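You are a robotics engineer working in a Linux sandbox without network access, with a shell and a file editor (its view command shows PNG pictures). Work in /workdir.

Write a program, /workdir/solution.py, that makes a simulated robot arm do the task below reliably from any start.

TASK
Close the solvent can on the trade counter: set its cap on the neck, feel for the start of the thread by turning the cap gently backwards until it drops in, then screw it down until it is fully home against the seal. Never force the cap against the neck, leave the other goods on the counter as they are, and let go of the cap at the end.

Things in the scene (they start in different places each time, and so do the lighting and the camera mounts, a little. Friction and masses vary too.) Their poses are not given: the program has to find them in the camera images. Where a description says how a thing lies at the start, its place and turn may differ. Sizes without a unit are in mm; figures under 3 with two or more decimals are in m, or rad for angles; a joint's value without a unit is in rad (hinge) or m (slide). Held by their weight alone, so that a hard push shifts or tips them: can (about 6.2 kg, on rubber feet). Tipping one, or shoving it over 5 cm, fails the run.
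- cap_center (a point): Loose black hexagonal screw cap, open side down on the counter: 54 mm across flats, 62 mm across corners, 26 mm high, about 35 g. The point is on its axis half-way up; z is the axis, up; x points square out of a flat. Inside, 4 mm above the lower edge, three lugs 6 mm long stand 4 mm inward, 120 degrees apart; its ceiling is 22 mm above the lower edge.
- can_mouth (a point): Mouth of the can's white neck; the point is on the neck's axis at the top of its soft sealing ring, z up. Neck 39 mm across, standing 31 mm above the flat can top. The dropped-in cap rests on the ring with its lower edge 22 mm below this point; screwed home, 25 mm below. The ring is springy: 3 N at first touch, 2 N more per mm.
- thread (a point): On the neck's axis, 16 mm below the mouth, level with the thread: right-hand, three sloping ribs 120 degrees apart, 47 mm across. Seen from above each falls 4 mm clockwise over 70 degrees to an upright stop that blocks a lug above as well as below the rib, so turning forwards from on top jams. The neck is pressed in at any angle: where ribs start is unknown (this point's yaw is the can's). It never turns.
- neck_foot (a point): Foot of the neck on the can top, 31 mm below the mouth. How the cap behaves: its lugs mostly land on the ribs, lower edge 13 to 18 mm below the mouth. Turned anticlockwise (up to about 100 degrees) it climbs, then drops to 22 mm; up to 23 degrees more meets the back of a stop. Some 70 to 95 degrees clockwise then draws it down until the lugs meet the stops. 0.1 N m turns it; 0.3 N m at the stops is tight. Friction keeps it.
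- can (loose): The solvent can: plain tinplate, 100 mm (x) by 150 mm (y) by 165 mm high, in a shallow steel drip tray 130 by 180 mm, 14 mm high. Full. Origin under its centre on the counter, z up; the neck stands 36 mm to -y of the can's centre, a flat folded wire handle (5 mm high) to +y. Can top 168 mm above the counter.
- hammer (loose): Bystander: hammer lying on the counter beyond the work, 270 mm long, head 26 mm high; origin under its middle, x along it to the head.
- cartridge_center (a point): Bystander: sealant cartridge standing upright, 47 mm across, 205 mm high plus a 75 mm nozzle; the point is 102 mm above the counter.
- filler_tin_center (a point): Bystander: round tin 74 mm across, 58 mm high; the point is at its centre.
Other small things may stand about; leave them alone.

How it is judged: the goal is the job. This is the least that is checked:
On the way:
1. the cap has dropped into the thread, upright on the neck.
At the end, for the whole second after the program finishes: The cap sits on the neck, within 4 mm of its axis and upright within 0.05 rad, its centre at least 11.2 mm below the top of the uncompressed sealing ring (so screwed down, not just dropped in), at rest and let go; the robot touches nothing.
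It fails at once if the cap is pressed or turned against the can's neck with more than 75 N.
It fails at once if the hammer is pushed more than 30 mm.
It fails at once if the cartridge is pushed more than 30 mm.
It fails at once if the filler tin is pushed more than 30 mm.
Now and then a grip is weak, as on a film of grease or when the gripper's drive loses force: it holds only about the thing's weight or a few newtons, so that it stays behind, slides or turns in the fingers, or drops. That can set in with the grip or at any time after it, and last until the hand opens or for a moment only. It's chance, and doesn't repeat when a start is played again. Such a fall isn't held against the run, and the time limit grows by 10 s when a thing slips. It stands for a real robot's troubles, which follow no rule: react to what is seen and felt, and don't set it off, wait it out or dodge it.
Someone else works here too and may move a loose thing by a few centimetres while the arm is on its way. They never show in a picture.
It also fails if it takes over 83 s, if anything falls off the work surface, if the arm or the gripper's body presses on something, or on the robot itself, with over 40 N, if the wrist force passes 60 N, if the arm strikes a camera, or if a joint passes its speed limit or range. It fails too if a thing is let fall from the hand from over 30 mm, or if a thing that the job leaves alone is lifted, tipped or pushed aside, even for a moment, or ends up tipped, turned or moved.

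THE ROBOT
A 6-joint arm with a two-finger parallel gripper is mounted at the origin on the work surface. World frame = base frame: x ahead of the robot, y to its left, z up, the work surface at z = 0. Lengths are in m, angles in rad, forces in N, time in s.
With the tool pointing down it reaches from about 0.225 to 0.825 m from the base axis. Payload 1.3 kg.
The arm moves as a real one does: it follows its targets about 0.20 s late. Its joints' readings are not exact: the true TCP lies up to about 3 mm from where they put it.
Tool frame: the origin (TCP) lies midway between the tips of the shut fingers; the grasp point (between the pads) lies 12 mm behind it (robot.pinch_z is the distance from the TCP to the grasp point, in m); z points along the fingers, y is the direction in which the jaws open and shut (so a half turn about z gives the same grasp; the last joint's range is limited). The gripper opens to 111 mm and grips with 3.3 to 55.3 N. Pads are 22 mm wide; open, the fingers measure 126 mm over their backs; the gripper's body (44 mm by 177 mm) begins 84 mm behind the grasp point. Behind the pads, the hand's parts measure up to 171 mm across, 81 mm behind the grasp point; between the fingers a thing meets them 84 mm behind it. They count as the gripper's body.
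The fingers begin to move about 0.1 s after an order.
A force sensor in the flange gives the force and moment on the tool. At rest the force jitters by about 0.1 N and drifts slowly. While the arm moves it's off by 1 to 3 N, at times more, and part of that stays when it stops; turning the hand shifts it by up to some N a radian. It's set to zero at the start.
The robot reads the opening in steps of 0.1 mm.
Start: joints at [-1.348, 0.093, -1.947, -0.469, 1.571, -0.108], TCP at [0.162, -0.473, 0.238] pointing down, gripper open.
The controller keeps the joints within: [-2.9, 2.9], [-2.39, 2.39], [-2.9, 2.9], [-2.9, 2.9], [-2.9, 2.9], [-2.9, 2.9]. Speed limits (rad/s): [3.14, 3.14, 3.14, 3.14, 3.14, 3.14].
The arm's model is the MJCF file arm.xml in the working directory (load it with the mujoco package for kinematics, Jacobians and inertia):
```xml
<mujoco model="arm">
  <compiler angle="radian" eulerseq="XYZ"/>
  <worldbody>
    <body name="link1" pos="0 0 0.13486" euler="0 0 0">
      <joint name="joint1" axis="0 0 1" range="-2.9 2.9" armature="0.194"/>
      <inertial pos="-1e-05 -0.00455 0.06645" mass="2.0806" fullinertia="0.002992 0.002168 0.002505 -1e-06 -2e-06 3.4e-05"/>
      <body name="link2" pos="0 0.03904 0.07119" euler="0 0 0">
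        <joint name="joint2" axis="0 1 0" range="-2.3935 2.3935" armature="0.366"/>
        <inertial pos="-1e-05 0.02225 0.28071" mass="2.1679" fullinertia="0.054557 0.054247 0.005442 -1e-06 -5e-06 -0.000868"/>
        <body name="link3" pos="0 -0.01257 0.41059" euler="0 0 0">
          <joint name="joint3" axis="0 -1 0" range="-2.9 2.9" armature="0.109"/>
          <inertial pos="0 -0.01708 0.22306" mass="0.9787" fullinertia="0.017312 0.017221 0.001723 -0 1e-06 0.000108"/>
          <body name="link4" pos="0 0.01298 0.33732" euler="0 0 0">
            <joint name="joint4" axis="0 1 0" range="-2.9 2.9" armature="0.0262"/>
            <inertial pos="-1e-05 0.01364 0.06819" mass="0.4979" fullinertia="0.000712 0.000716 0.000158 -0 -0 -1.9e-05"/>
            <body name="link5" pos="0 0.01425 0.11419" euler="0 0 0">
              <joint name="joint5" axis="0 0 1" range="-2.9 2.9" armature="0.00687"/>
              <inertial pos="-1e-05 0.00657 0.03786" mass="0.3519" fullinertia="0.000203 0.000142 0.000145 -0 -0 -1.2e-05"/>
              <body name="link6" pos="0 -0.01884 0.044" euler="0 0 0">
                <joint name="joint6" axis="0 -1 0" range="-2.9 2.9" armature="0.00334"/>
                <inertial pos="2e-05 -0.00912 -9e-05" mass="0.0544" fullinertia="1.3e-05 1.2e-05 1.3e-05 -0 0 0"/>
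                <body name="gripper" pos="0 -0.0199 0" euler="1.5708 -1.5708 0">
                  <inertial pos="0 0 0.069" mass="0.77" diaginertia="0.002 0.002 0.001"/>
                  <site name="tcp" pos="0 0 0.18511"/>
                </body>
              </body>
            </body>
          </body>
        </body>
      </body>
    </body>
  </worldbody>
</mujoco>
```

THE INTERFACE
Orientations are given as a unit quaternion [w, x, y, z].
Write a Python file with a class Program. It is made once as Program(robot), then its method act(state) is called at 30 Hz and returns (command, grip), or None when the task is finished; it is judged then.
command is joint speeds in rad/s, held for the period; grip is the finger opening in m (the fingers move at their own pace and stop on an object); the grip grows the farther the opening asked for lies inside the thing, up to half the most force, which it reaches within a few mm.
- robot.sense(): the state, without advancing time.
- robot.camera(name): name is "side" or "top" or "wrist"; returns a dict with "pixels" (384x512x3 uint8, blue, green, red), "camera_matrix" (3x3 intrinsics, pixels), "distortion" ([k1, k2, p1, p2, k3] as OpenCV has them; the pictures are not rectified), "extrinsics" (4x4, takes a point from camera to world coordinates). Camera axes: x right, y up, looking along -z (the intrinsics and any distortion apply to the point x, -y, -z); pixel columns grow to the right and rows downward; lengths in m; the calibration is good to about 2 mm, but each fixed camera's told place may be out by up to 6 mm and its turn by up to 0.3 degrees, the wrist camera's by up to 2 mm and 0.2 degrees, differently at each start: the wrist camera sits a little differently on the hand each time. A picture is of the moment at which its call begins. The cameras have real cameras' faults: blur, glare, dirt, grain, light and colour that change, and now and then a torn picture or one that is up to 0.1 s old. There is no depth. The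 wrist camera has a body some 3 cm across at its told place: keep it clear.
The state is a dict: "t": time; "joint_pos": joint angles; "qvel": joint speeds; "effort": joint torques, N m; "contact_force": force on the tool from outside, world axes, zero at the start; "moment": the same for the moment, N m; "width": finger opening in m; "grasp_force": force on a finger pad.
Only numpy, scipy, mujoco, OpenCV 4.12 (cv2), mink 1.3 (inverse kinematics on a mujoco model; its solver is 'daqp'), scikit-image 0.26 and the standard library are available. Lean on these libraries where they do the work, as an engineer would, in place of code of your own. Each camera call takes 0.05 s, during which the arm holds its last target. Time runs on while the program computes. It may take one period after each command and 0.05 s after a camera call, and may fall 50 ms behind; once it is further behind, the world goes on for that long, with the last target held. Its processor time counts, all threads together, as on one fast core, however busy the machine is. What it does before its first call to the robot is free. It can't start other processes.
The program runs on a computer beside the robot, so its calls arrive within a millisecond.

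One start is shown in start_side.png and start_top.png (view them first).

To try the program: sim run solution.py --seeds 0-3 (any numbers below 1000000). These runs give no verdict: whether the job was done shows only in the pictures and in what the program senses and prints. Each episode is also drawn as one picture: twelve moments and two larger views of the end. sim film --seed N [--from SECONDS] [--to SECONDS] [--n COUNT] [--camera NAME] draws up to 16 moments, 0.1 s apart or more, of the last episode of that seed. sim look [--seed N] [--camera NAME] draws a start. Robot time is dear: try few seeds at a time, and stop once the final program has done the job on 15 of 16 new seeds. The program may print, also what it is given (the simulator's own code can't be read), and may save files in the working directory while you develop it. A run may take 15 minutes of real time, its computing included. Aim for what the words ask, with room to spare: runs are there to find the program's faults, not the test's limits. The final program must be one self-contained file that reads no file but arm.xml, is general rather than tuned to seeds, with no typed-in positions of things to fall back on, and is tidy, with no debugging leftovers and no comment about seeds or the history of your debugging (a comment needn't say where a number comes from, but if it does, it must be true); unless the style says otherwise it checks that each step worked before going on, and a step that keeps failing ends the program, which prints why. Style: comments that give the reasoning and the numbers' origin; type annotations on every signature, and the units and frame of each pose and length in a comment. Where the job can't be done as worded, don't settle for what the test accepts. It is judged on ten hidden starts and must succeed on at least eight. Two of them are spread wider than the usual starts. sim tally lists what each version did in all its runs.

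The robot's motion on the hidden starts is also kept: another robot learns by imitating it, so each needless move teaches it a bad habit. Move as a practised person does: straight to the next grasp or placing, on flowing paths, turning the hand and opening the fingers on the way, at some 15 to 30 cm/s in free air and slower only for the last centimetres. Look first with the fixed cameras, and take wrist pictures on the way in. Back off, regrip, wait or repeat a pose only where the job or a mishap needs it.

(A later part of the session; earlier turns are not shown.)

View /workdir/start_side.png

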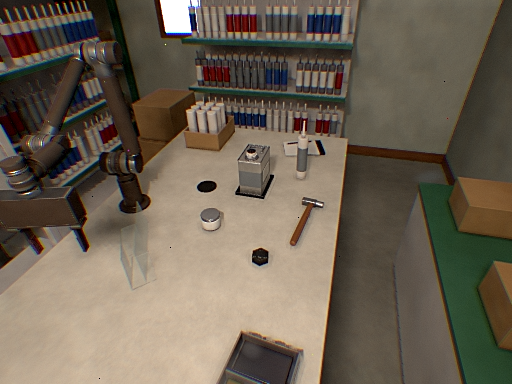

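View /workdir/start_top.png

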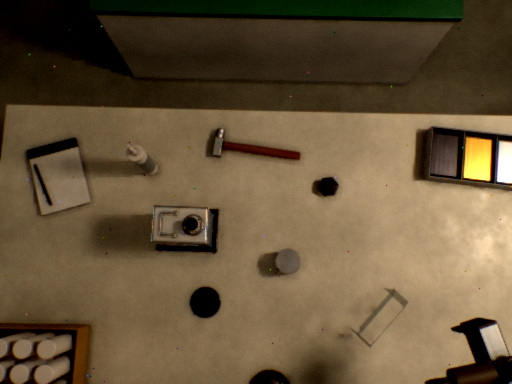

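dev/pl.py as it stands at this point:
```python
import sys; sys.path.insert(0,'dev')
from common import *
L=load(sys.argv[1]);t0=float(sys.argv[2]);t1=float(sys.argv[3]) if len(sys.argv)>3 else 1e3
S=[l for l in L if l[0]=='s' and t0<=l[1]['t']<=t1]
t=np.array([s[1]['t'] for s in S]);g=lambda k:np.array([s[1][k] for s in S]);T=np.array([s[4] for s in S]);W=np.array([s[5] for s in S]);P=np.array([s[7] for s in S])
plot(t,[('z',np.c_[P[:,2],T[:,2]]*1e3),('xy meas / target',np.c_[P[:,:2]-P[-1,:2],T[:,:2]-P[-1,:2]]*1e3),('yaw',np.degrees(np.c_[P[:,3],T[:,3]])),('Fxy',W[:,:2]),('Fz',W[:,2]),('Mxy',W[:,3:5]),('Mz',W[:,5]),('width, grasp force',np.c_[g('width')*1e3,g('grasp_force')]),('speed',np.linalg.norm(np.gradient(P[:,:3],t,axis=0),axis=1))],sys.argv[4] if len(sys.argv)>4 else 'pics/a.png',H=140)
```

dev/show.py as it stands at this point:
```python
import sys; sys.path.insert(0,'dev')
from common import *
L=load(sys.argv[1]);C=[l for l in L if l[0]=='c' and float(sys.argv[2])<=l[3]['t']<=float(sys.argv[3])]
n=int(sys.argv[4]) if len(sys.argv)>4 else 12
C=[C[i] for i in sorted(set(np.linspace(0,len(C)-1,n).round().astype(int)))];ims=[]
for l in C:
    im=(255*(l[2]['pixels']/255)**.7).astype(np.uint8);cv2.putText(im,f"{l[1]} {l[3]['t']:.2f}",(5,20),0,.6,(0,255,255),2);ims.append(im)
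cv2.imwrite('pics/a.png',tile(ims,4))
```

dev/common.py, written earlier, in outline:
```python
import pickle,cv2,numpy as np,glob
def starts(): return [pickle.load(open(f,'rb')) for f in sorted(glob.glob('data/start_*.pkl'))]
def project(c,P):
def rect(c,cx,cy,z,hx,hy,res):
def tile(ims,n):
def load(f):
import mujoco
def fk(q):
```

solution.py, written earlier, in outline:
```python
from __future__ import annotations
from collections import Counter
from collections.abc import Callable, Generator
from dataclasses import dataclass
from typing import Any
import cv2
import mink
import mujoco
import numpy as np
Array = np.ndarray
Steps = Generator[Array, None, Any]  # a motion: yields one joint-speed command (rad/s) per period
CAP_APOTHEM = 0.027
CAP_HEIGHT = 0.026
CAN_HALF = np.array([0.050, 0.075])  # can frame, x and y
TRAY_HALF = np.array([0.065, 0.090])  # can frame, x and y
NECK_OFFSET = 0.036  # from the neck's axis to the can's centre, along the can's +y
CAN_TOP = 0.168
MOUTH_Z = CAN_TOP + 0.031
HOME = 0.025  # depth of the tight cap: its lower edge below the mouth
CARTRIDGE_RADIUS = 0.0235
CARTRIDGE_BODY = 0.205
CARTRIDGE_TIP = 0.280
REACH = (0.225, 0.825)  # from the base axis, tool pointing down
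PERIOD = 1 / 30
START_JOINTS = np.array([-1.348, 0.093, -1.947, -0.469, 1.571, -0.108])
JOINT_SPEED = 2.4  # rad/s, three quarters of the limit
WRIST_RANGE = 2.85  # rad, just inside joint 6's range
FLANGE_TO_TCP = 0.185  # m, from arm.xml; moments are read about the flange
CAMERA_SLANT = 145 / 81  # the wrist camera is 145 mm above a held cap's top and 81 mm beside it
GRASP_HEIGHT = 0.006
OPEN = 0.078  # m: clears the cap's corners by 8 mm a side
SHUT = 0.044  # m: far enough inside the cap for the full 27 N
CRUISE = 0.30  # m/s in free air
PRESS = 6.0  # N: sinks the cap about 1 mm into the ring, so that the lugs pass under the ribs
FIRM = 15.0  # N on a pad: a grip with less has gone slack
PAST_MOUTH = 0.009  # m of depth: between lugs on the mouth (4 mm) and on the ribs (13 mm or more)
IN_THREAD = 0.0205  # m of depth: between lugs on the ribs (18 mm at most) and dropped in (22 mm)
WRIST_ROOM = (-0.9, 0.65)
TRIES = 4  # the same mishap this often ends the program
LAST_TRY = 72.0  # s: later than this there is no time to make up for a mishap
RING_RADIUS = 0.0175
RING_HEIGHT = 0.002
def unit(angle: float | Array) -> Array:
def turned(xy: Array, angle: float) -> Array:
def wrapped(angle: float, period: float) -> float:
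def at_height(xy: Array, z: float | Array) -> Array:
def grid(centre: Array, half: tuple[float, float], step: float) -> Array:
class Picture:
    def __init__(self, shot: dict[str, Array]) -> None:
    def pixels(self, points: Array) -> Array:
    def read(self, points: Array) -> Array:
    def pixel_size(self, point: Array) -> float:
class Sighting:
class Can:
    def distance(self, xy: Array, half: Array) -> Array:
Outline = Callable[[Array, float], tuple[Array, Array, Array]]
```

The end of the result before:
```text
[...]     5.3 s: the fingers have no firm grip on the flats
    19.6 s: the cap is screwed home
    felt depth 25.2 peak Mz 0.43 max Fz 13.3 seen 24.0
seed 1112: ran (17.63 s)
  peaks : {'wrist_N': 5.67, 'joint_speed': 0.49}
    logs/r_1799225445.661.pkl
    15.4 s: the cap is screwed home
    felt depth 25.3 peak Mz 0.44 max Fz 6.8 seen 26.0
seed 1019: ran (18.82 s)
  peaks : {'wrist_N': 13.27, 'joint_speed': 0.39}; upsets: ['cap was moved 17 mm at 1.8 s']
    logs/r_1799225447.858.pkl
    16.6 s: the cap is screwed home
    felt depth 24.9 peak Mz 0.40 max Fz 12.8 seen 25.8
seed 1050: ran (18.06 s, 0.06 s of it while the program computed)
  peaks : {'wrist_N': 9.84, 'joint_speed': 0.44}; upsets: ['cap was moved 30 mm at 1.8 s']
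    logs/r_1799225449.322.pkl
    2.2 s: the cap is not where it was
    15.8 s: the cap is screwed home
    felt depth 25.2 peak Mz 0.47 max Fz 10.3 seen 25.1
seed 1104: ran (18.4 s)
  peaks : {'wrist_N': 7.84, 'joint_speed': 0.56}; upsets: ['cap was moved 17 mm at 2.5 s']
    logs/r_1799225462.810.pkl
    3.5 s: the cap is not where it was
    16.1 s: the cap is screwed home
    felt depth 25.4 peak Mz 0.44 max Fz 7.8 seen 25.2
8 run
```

```bash
cd /workdir; python dev/pl.py logs/r_1799225392.576.pkl 2 9 pics/b.png; python dev/show.py logs/r_1799225392.576.pkl 0 7.5 16;  python dev/pl.py logs/r_1799225392.651.pkl 10 19 pics/c.png
```

View /workdir/pics/a.png

View /workdir/pics/b.png

View /workdir/pics/c.png

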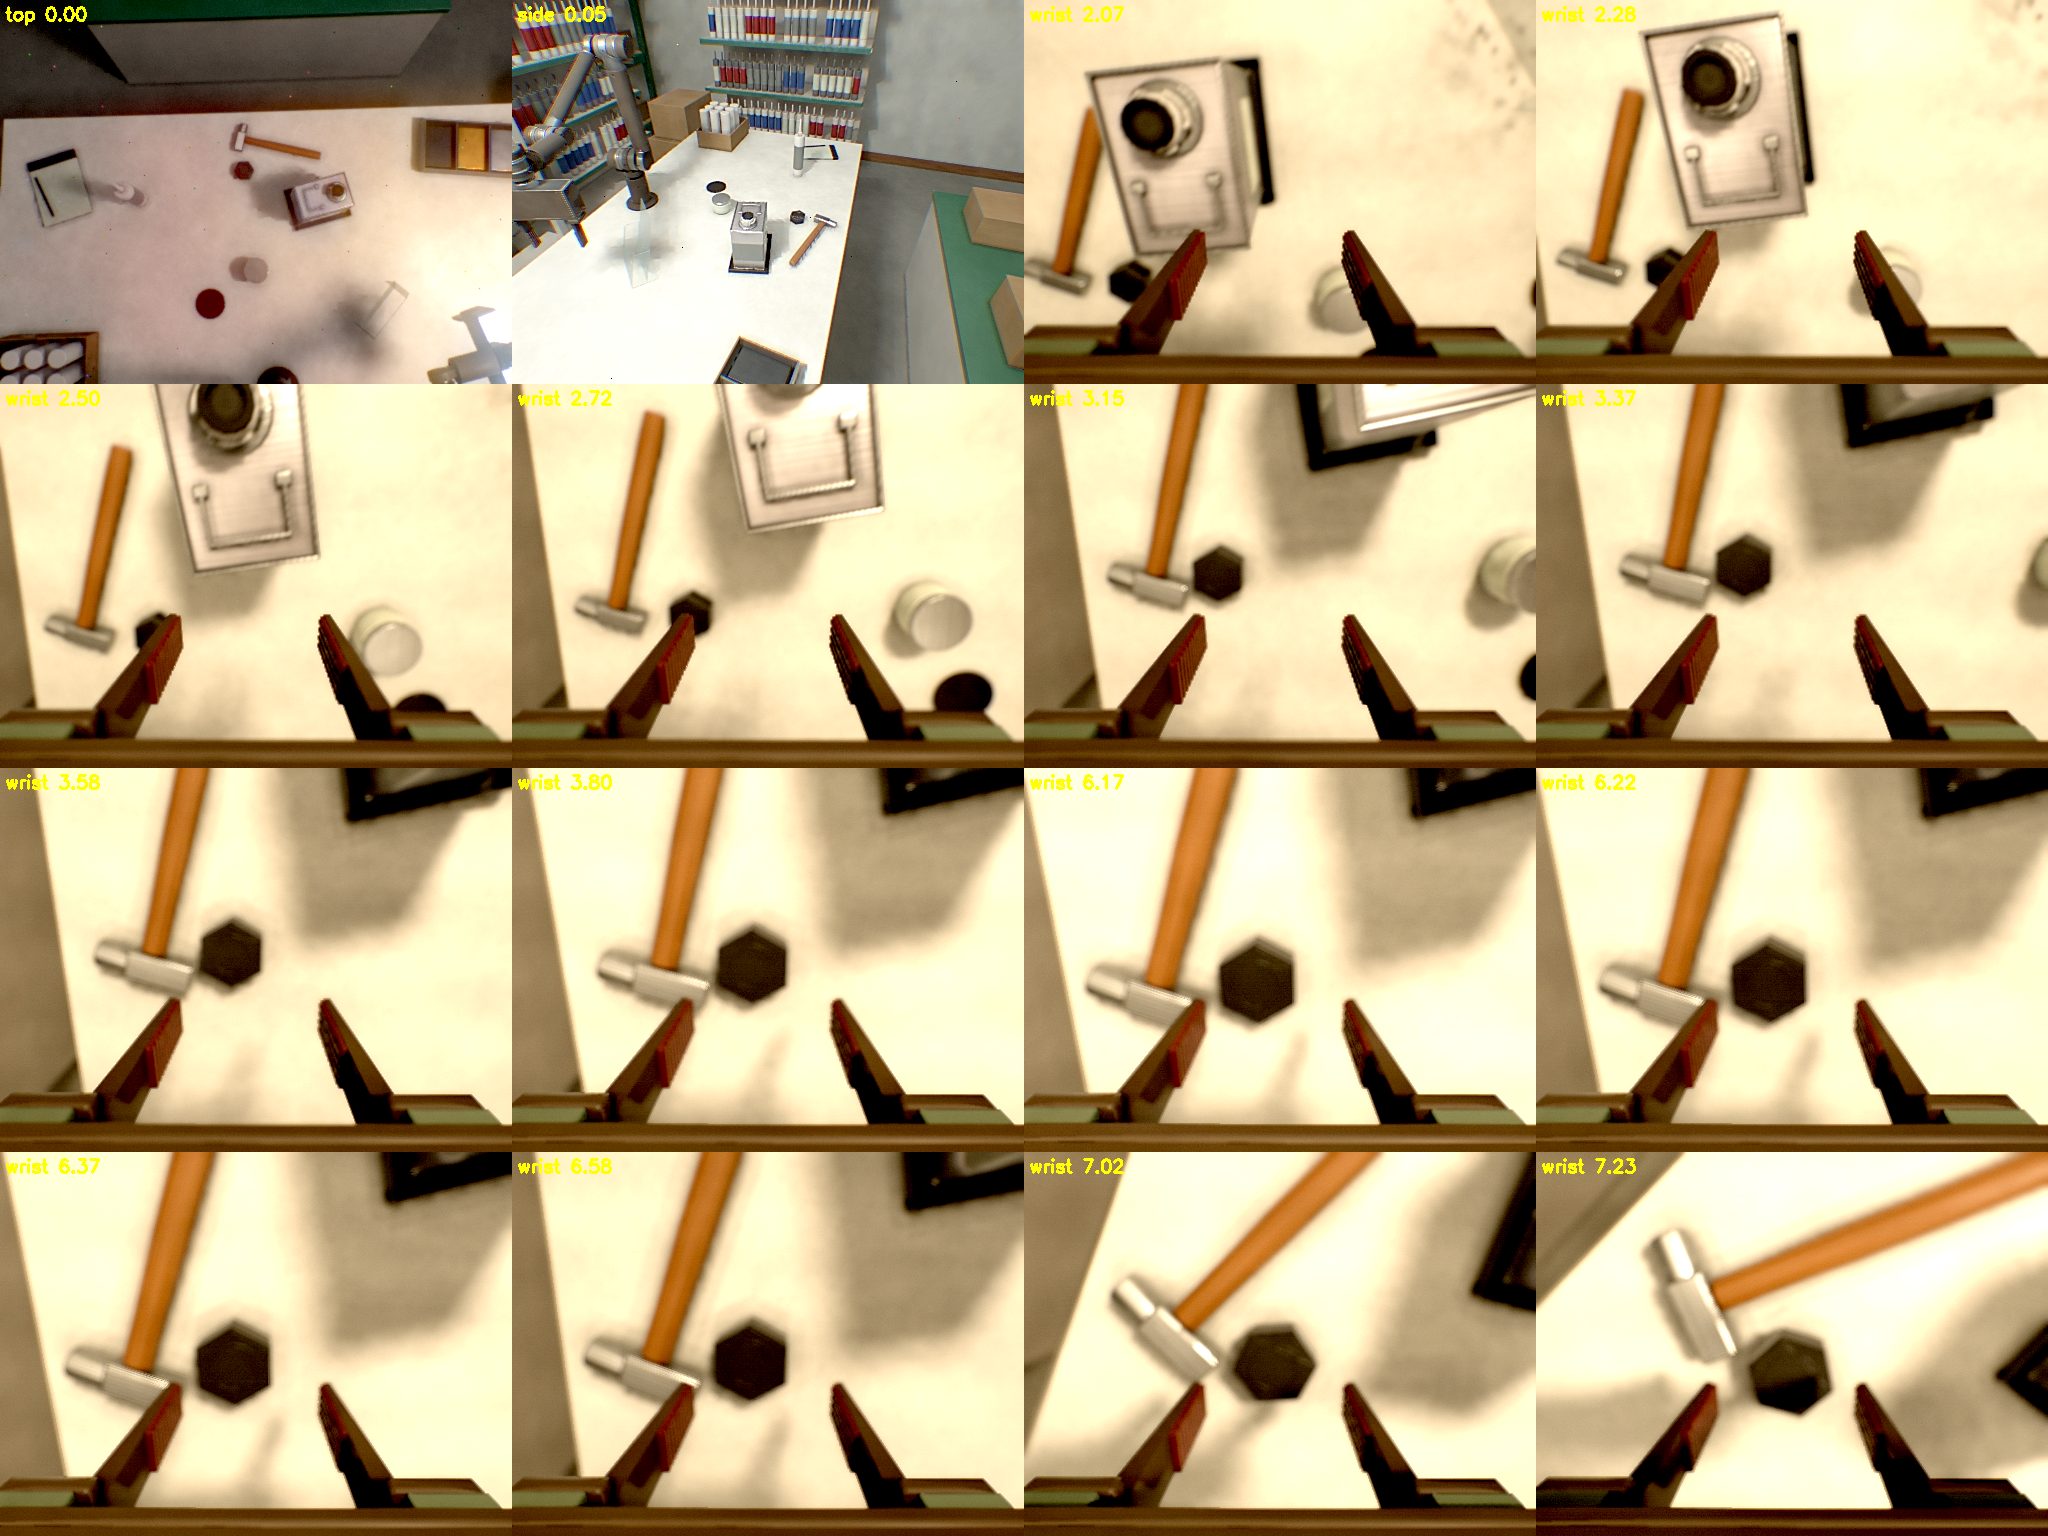

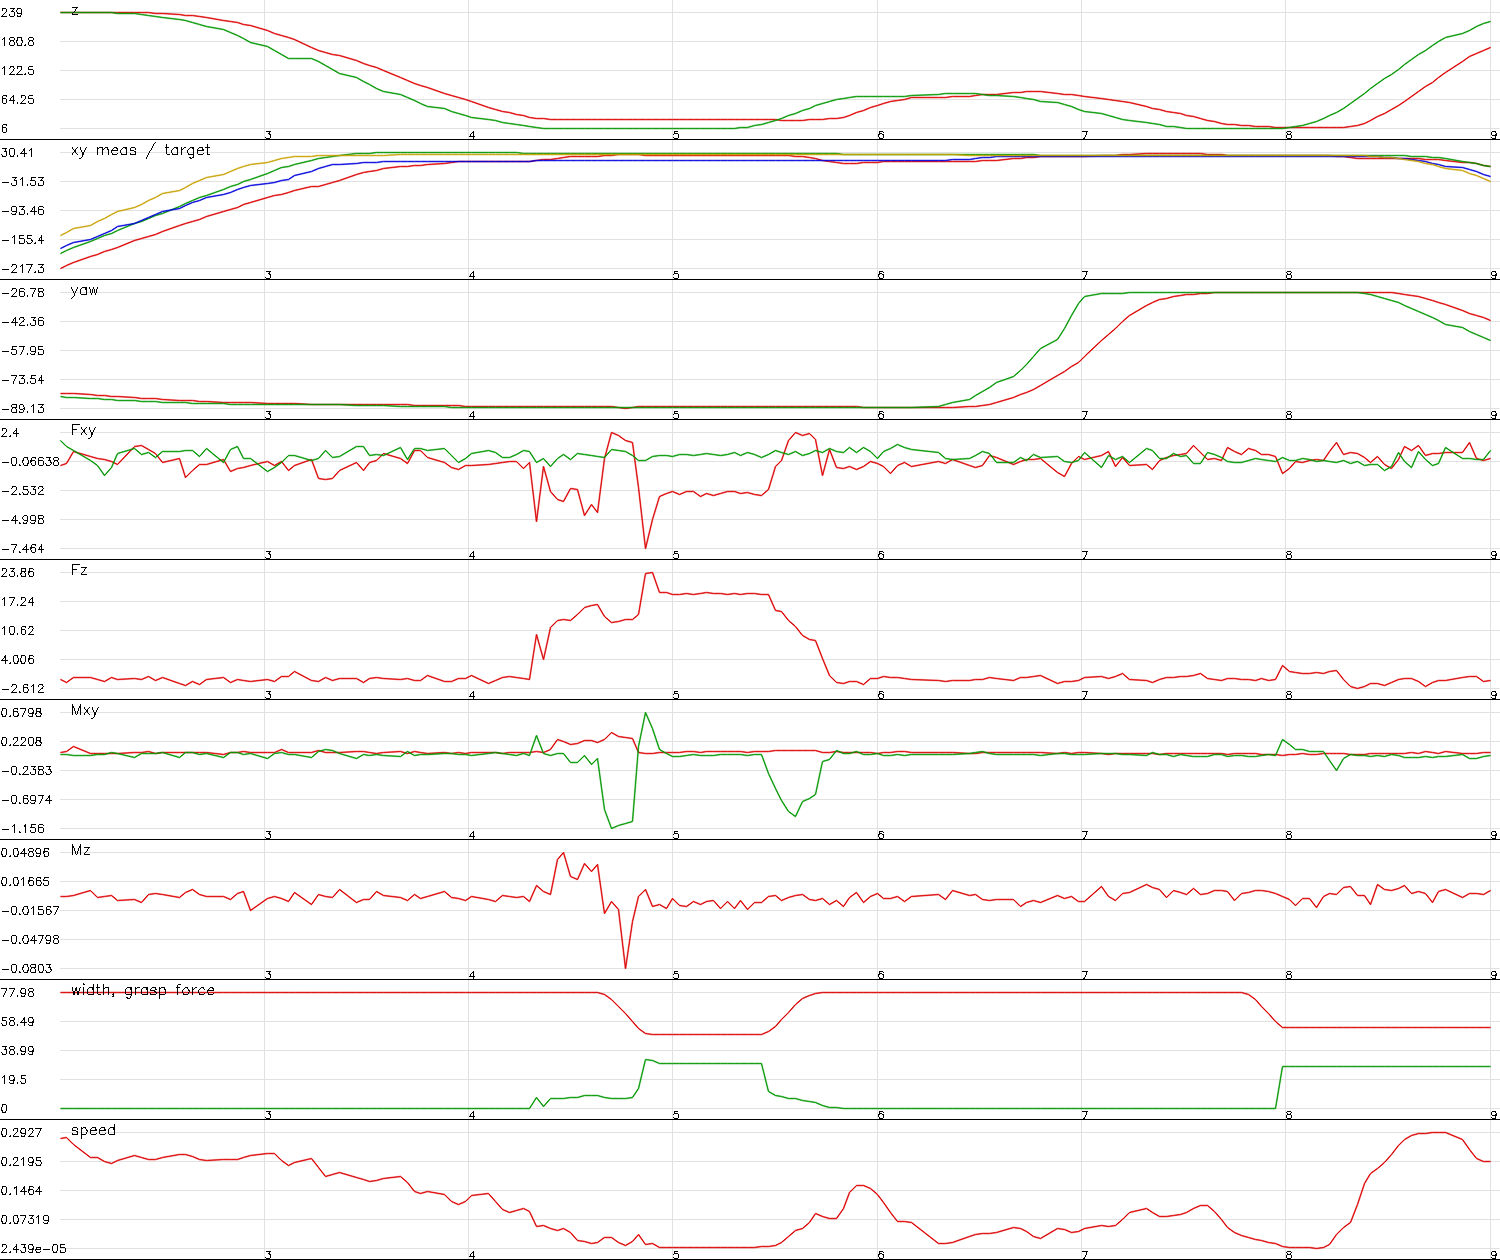

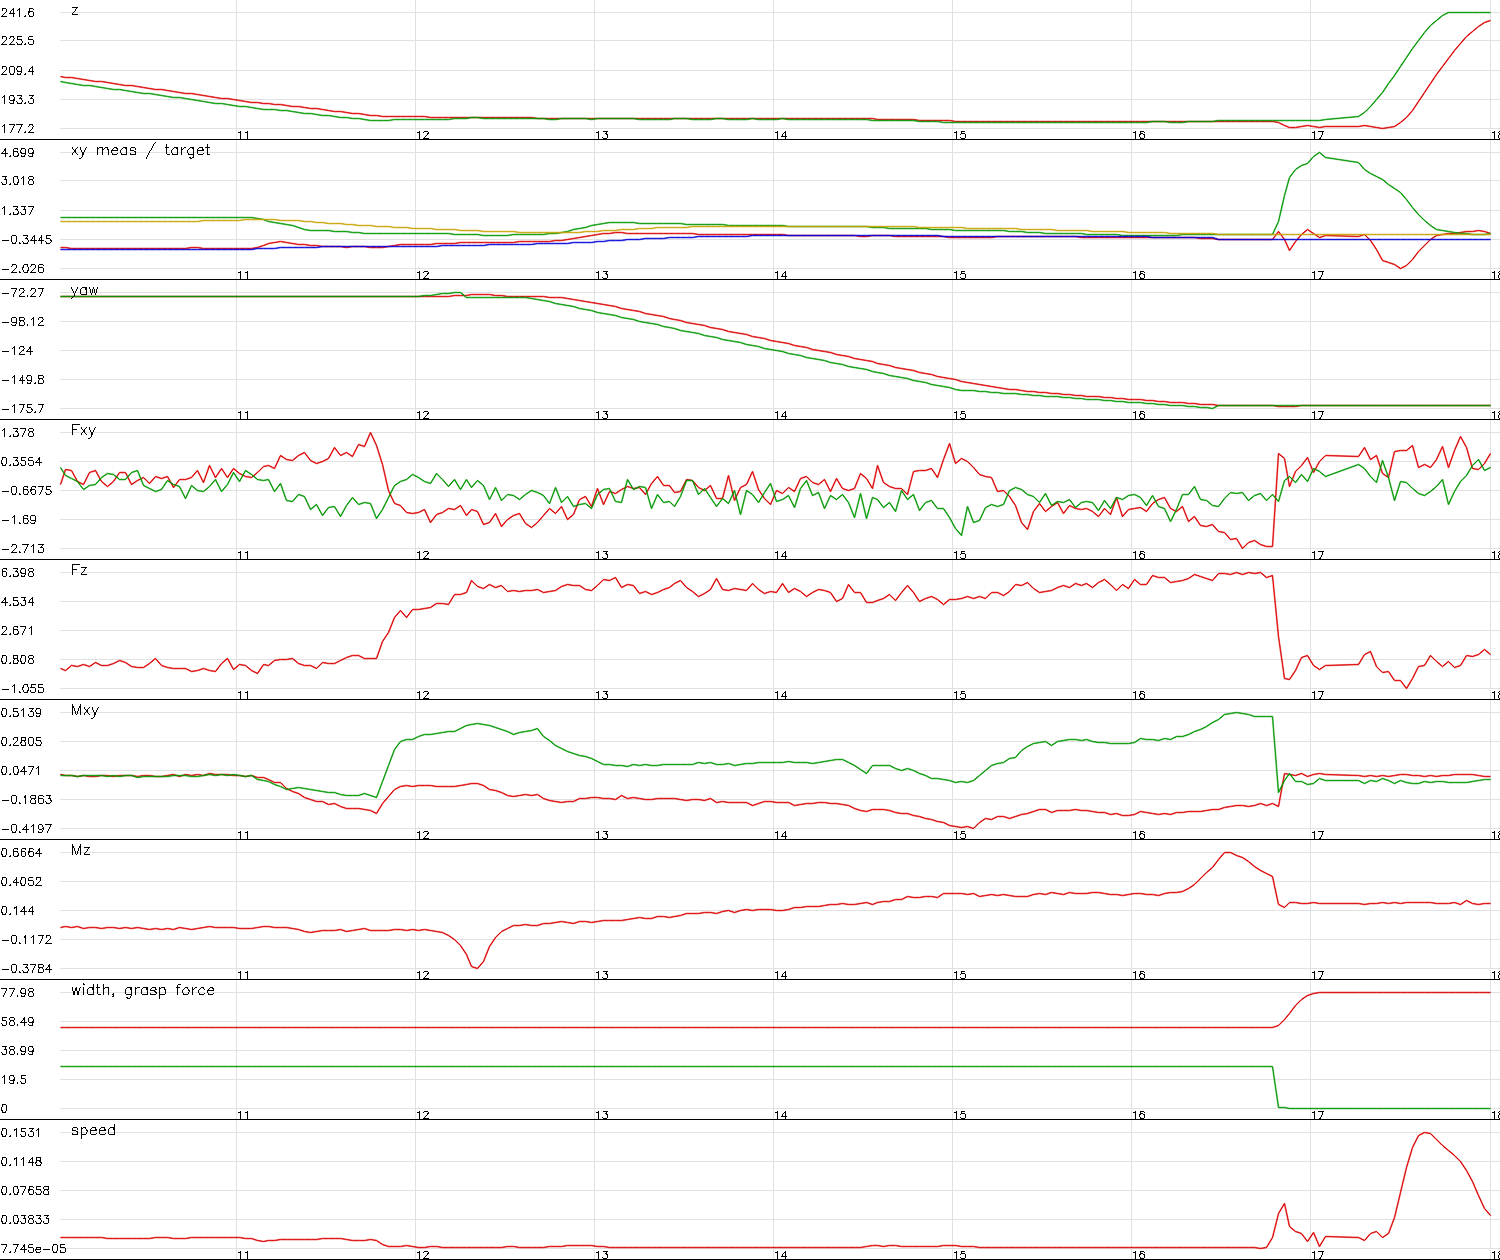

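```bash
cd /workdir; cat > dev/t17.py <<'E'
import sys; sys.path.insert(0,'dev'); sys.path.insert(0,'.')
from common import *
from solution import *
np.set_printoptions(precision=3,suppress=True,linewidth=220)
L=load('logs/r_1799225392.576.pkl');C=[l for l in L if l[0]=='c'];G=grid(np.array([.525,0]),(.33,.55),.003)
p=Picture(C[0][2]);can=find_can(p,G);cap=find_cap(p,G,0,8,.6,can);print(cap)
for l in C[2:13]:
    c=find_cap(Picture(l[2]),grid(cap.xy,(.1,.1),.002),0,2,.5);print(l[3]['t'],c and (c.xy,c.yaw,c.support),c and np.array([finger_clutter(p,c.xy,y,cap.xy) for y in np.radians([-88,-28,32])]))
cv2.imwrite('pics/a.png',np.hstack([rect(C[0][2],*cap.xy,.015,.12,.12,.0004),rect(C[7][2],*cap.xy,.015,.12,.12,.0004)]))
E
python dev/t17.py
```

View /workdir/pics/a.png

```text
Sighting(xy=array([0.654, 0.083]), yaw=0.04417824118028321, support=0.9583333333333334, growth=0.0018568228524680833)
1.85 None None
2.0667 (array([0.647, 0.078]), 0.003947637255613985, 0.5208333333333334) [0.33  0.427 0.227]
2.2833 None None
2.5 None None
2.7167 (array([0.649, 0.081]), 0.04536510920916527, 0.5416666666666666) [0.308 0.47  0.188]
2.9333 (array([0.678, 0.072]), 0.06122316245068833, 0.6666666666666666) [0.516 0.254 0.182]
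3.15 (array([0.679, 0.073]), 0.026689943384851936, 0.8958333333333334) [0.513 0.202 0.199]
3.3667 (array([0.679, 0.073]), 0.006067317373037008, 0.9375) [0.505 0.284 0.209]
3.5833 (array([0.68 , 0.073]), 0.01780003517981779, 0.8541666666666666) [0.494 0.253 0.22 ]
3.8 (array([0.68 , 0.073]), 0.023225310394954568, 0.9375) [0.492 0.253 0.218]
4.0167 (array([0.68 , 0.073]), 0.9985179553456528, 0.8125) [0.503 0.242 0.223]
```

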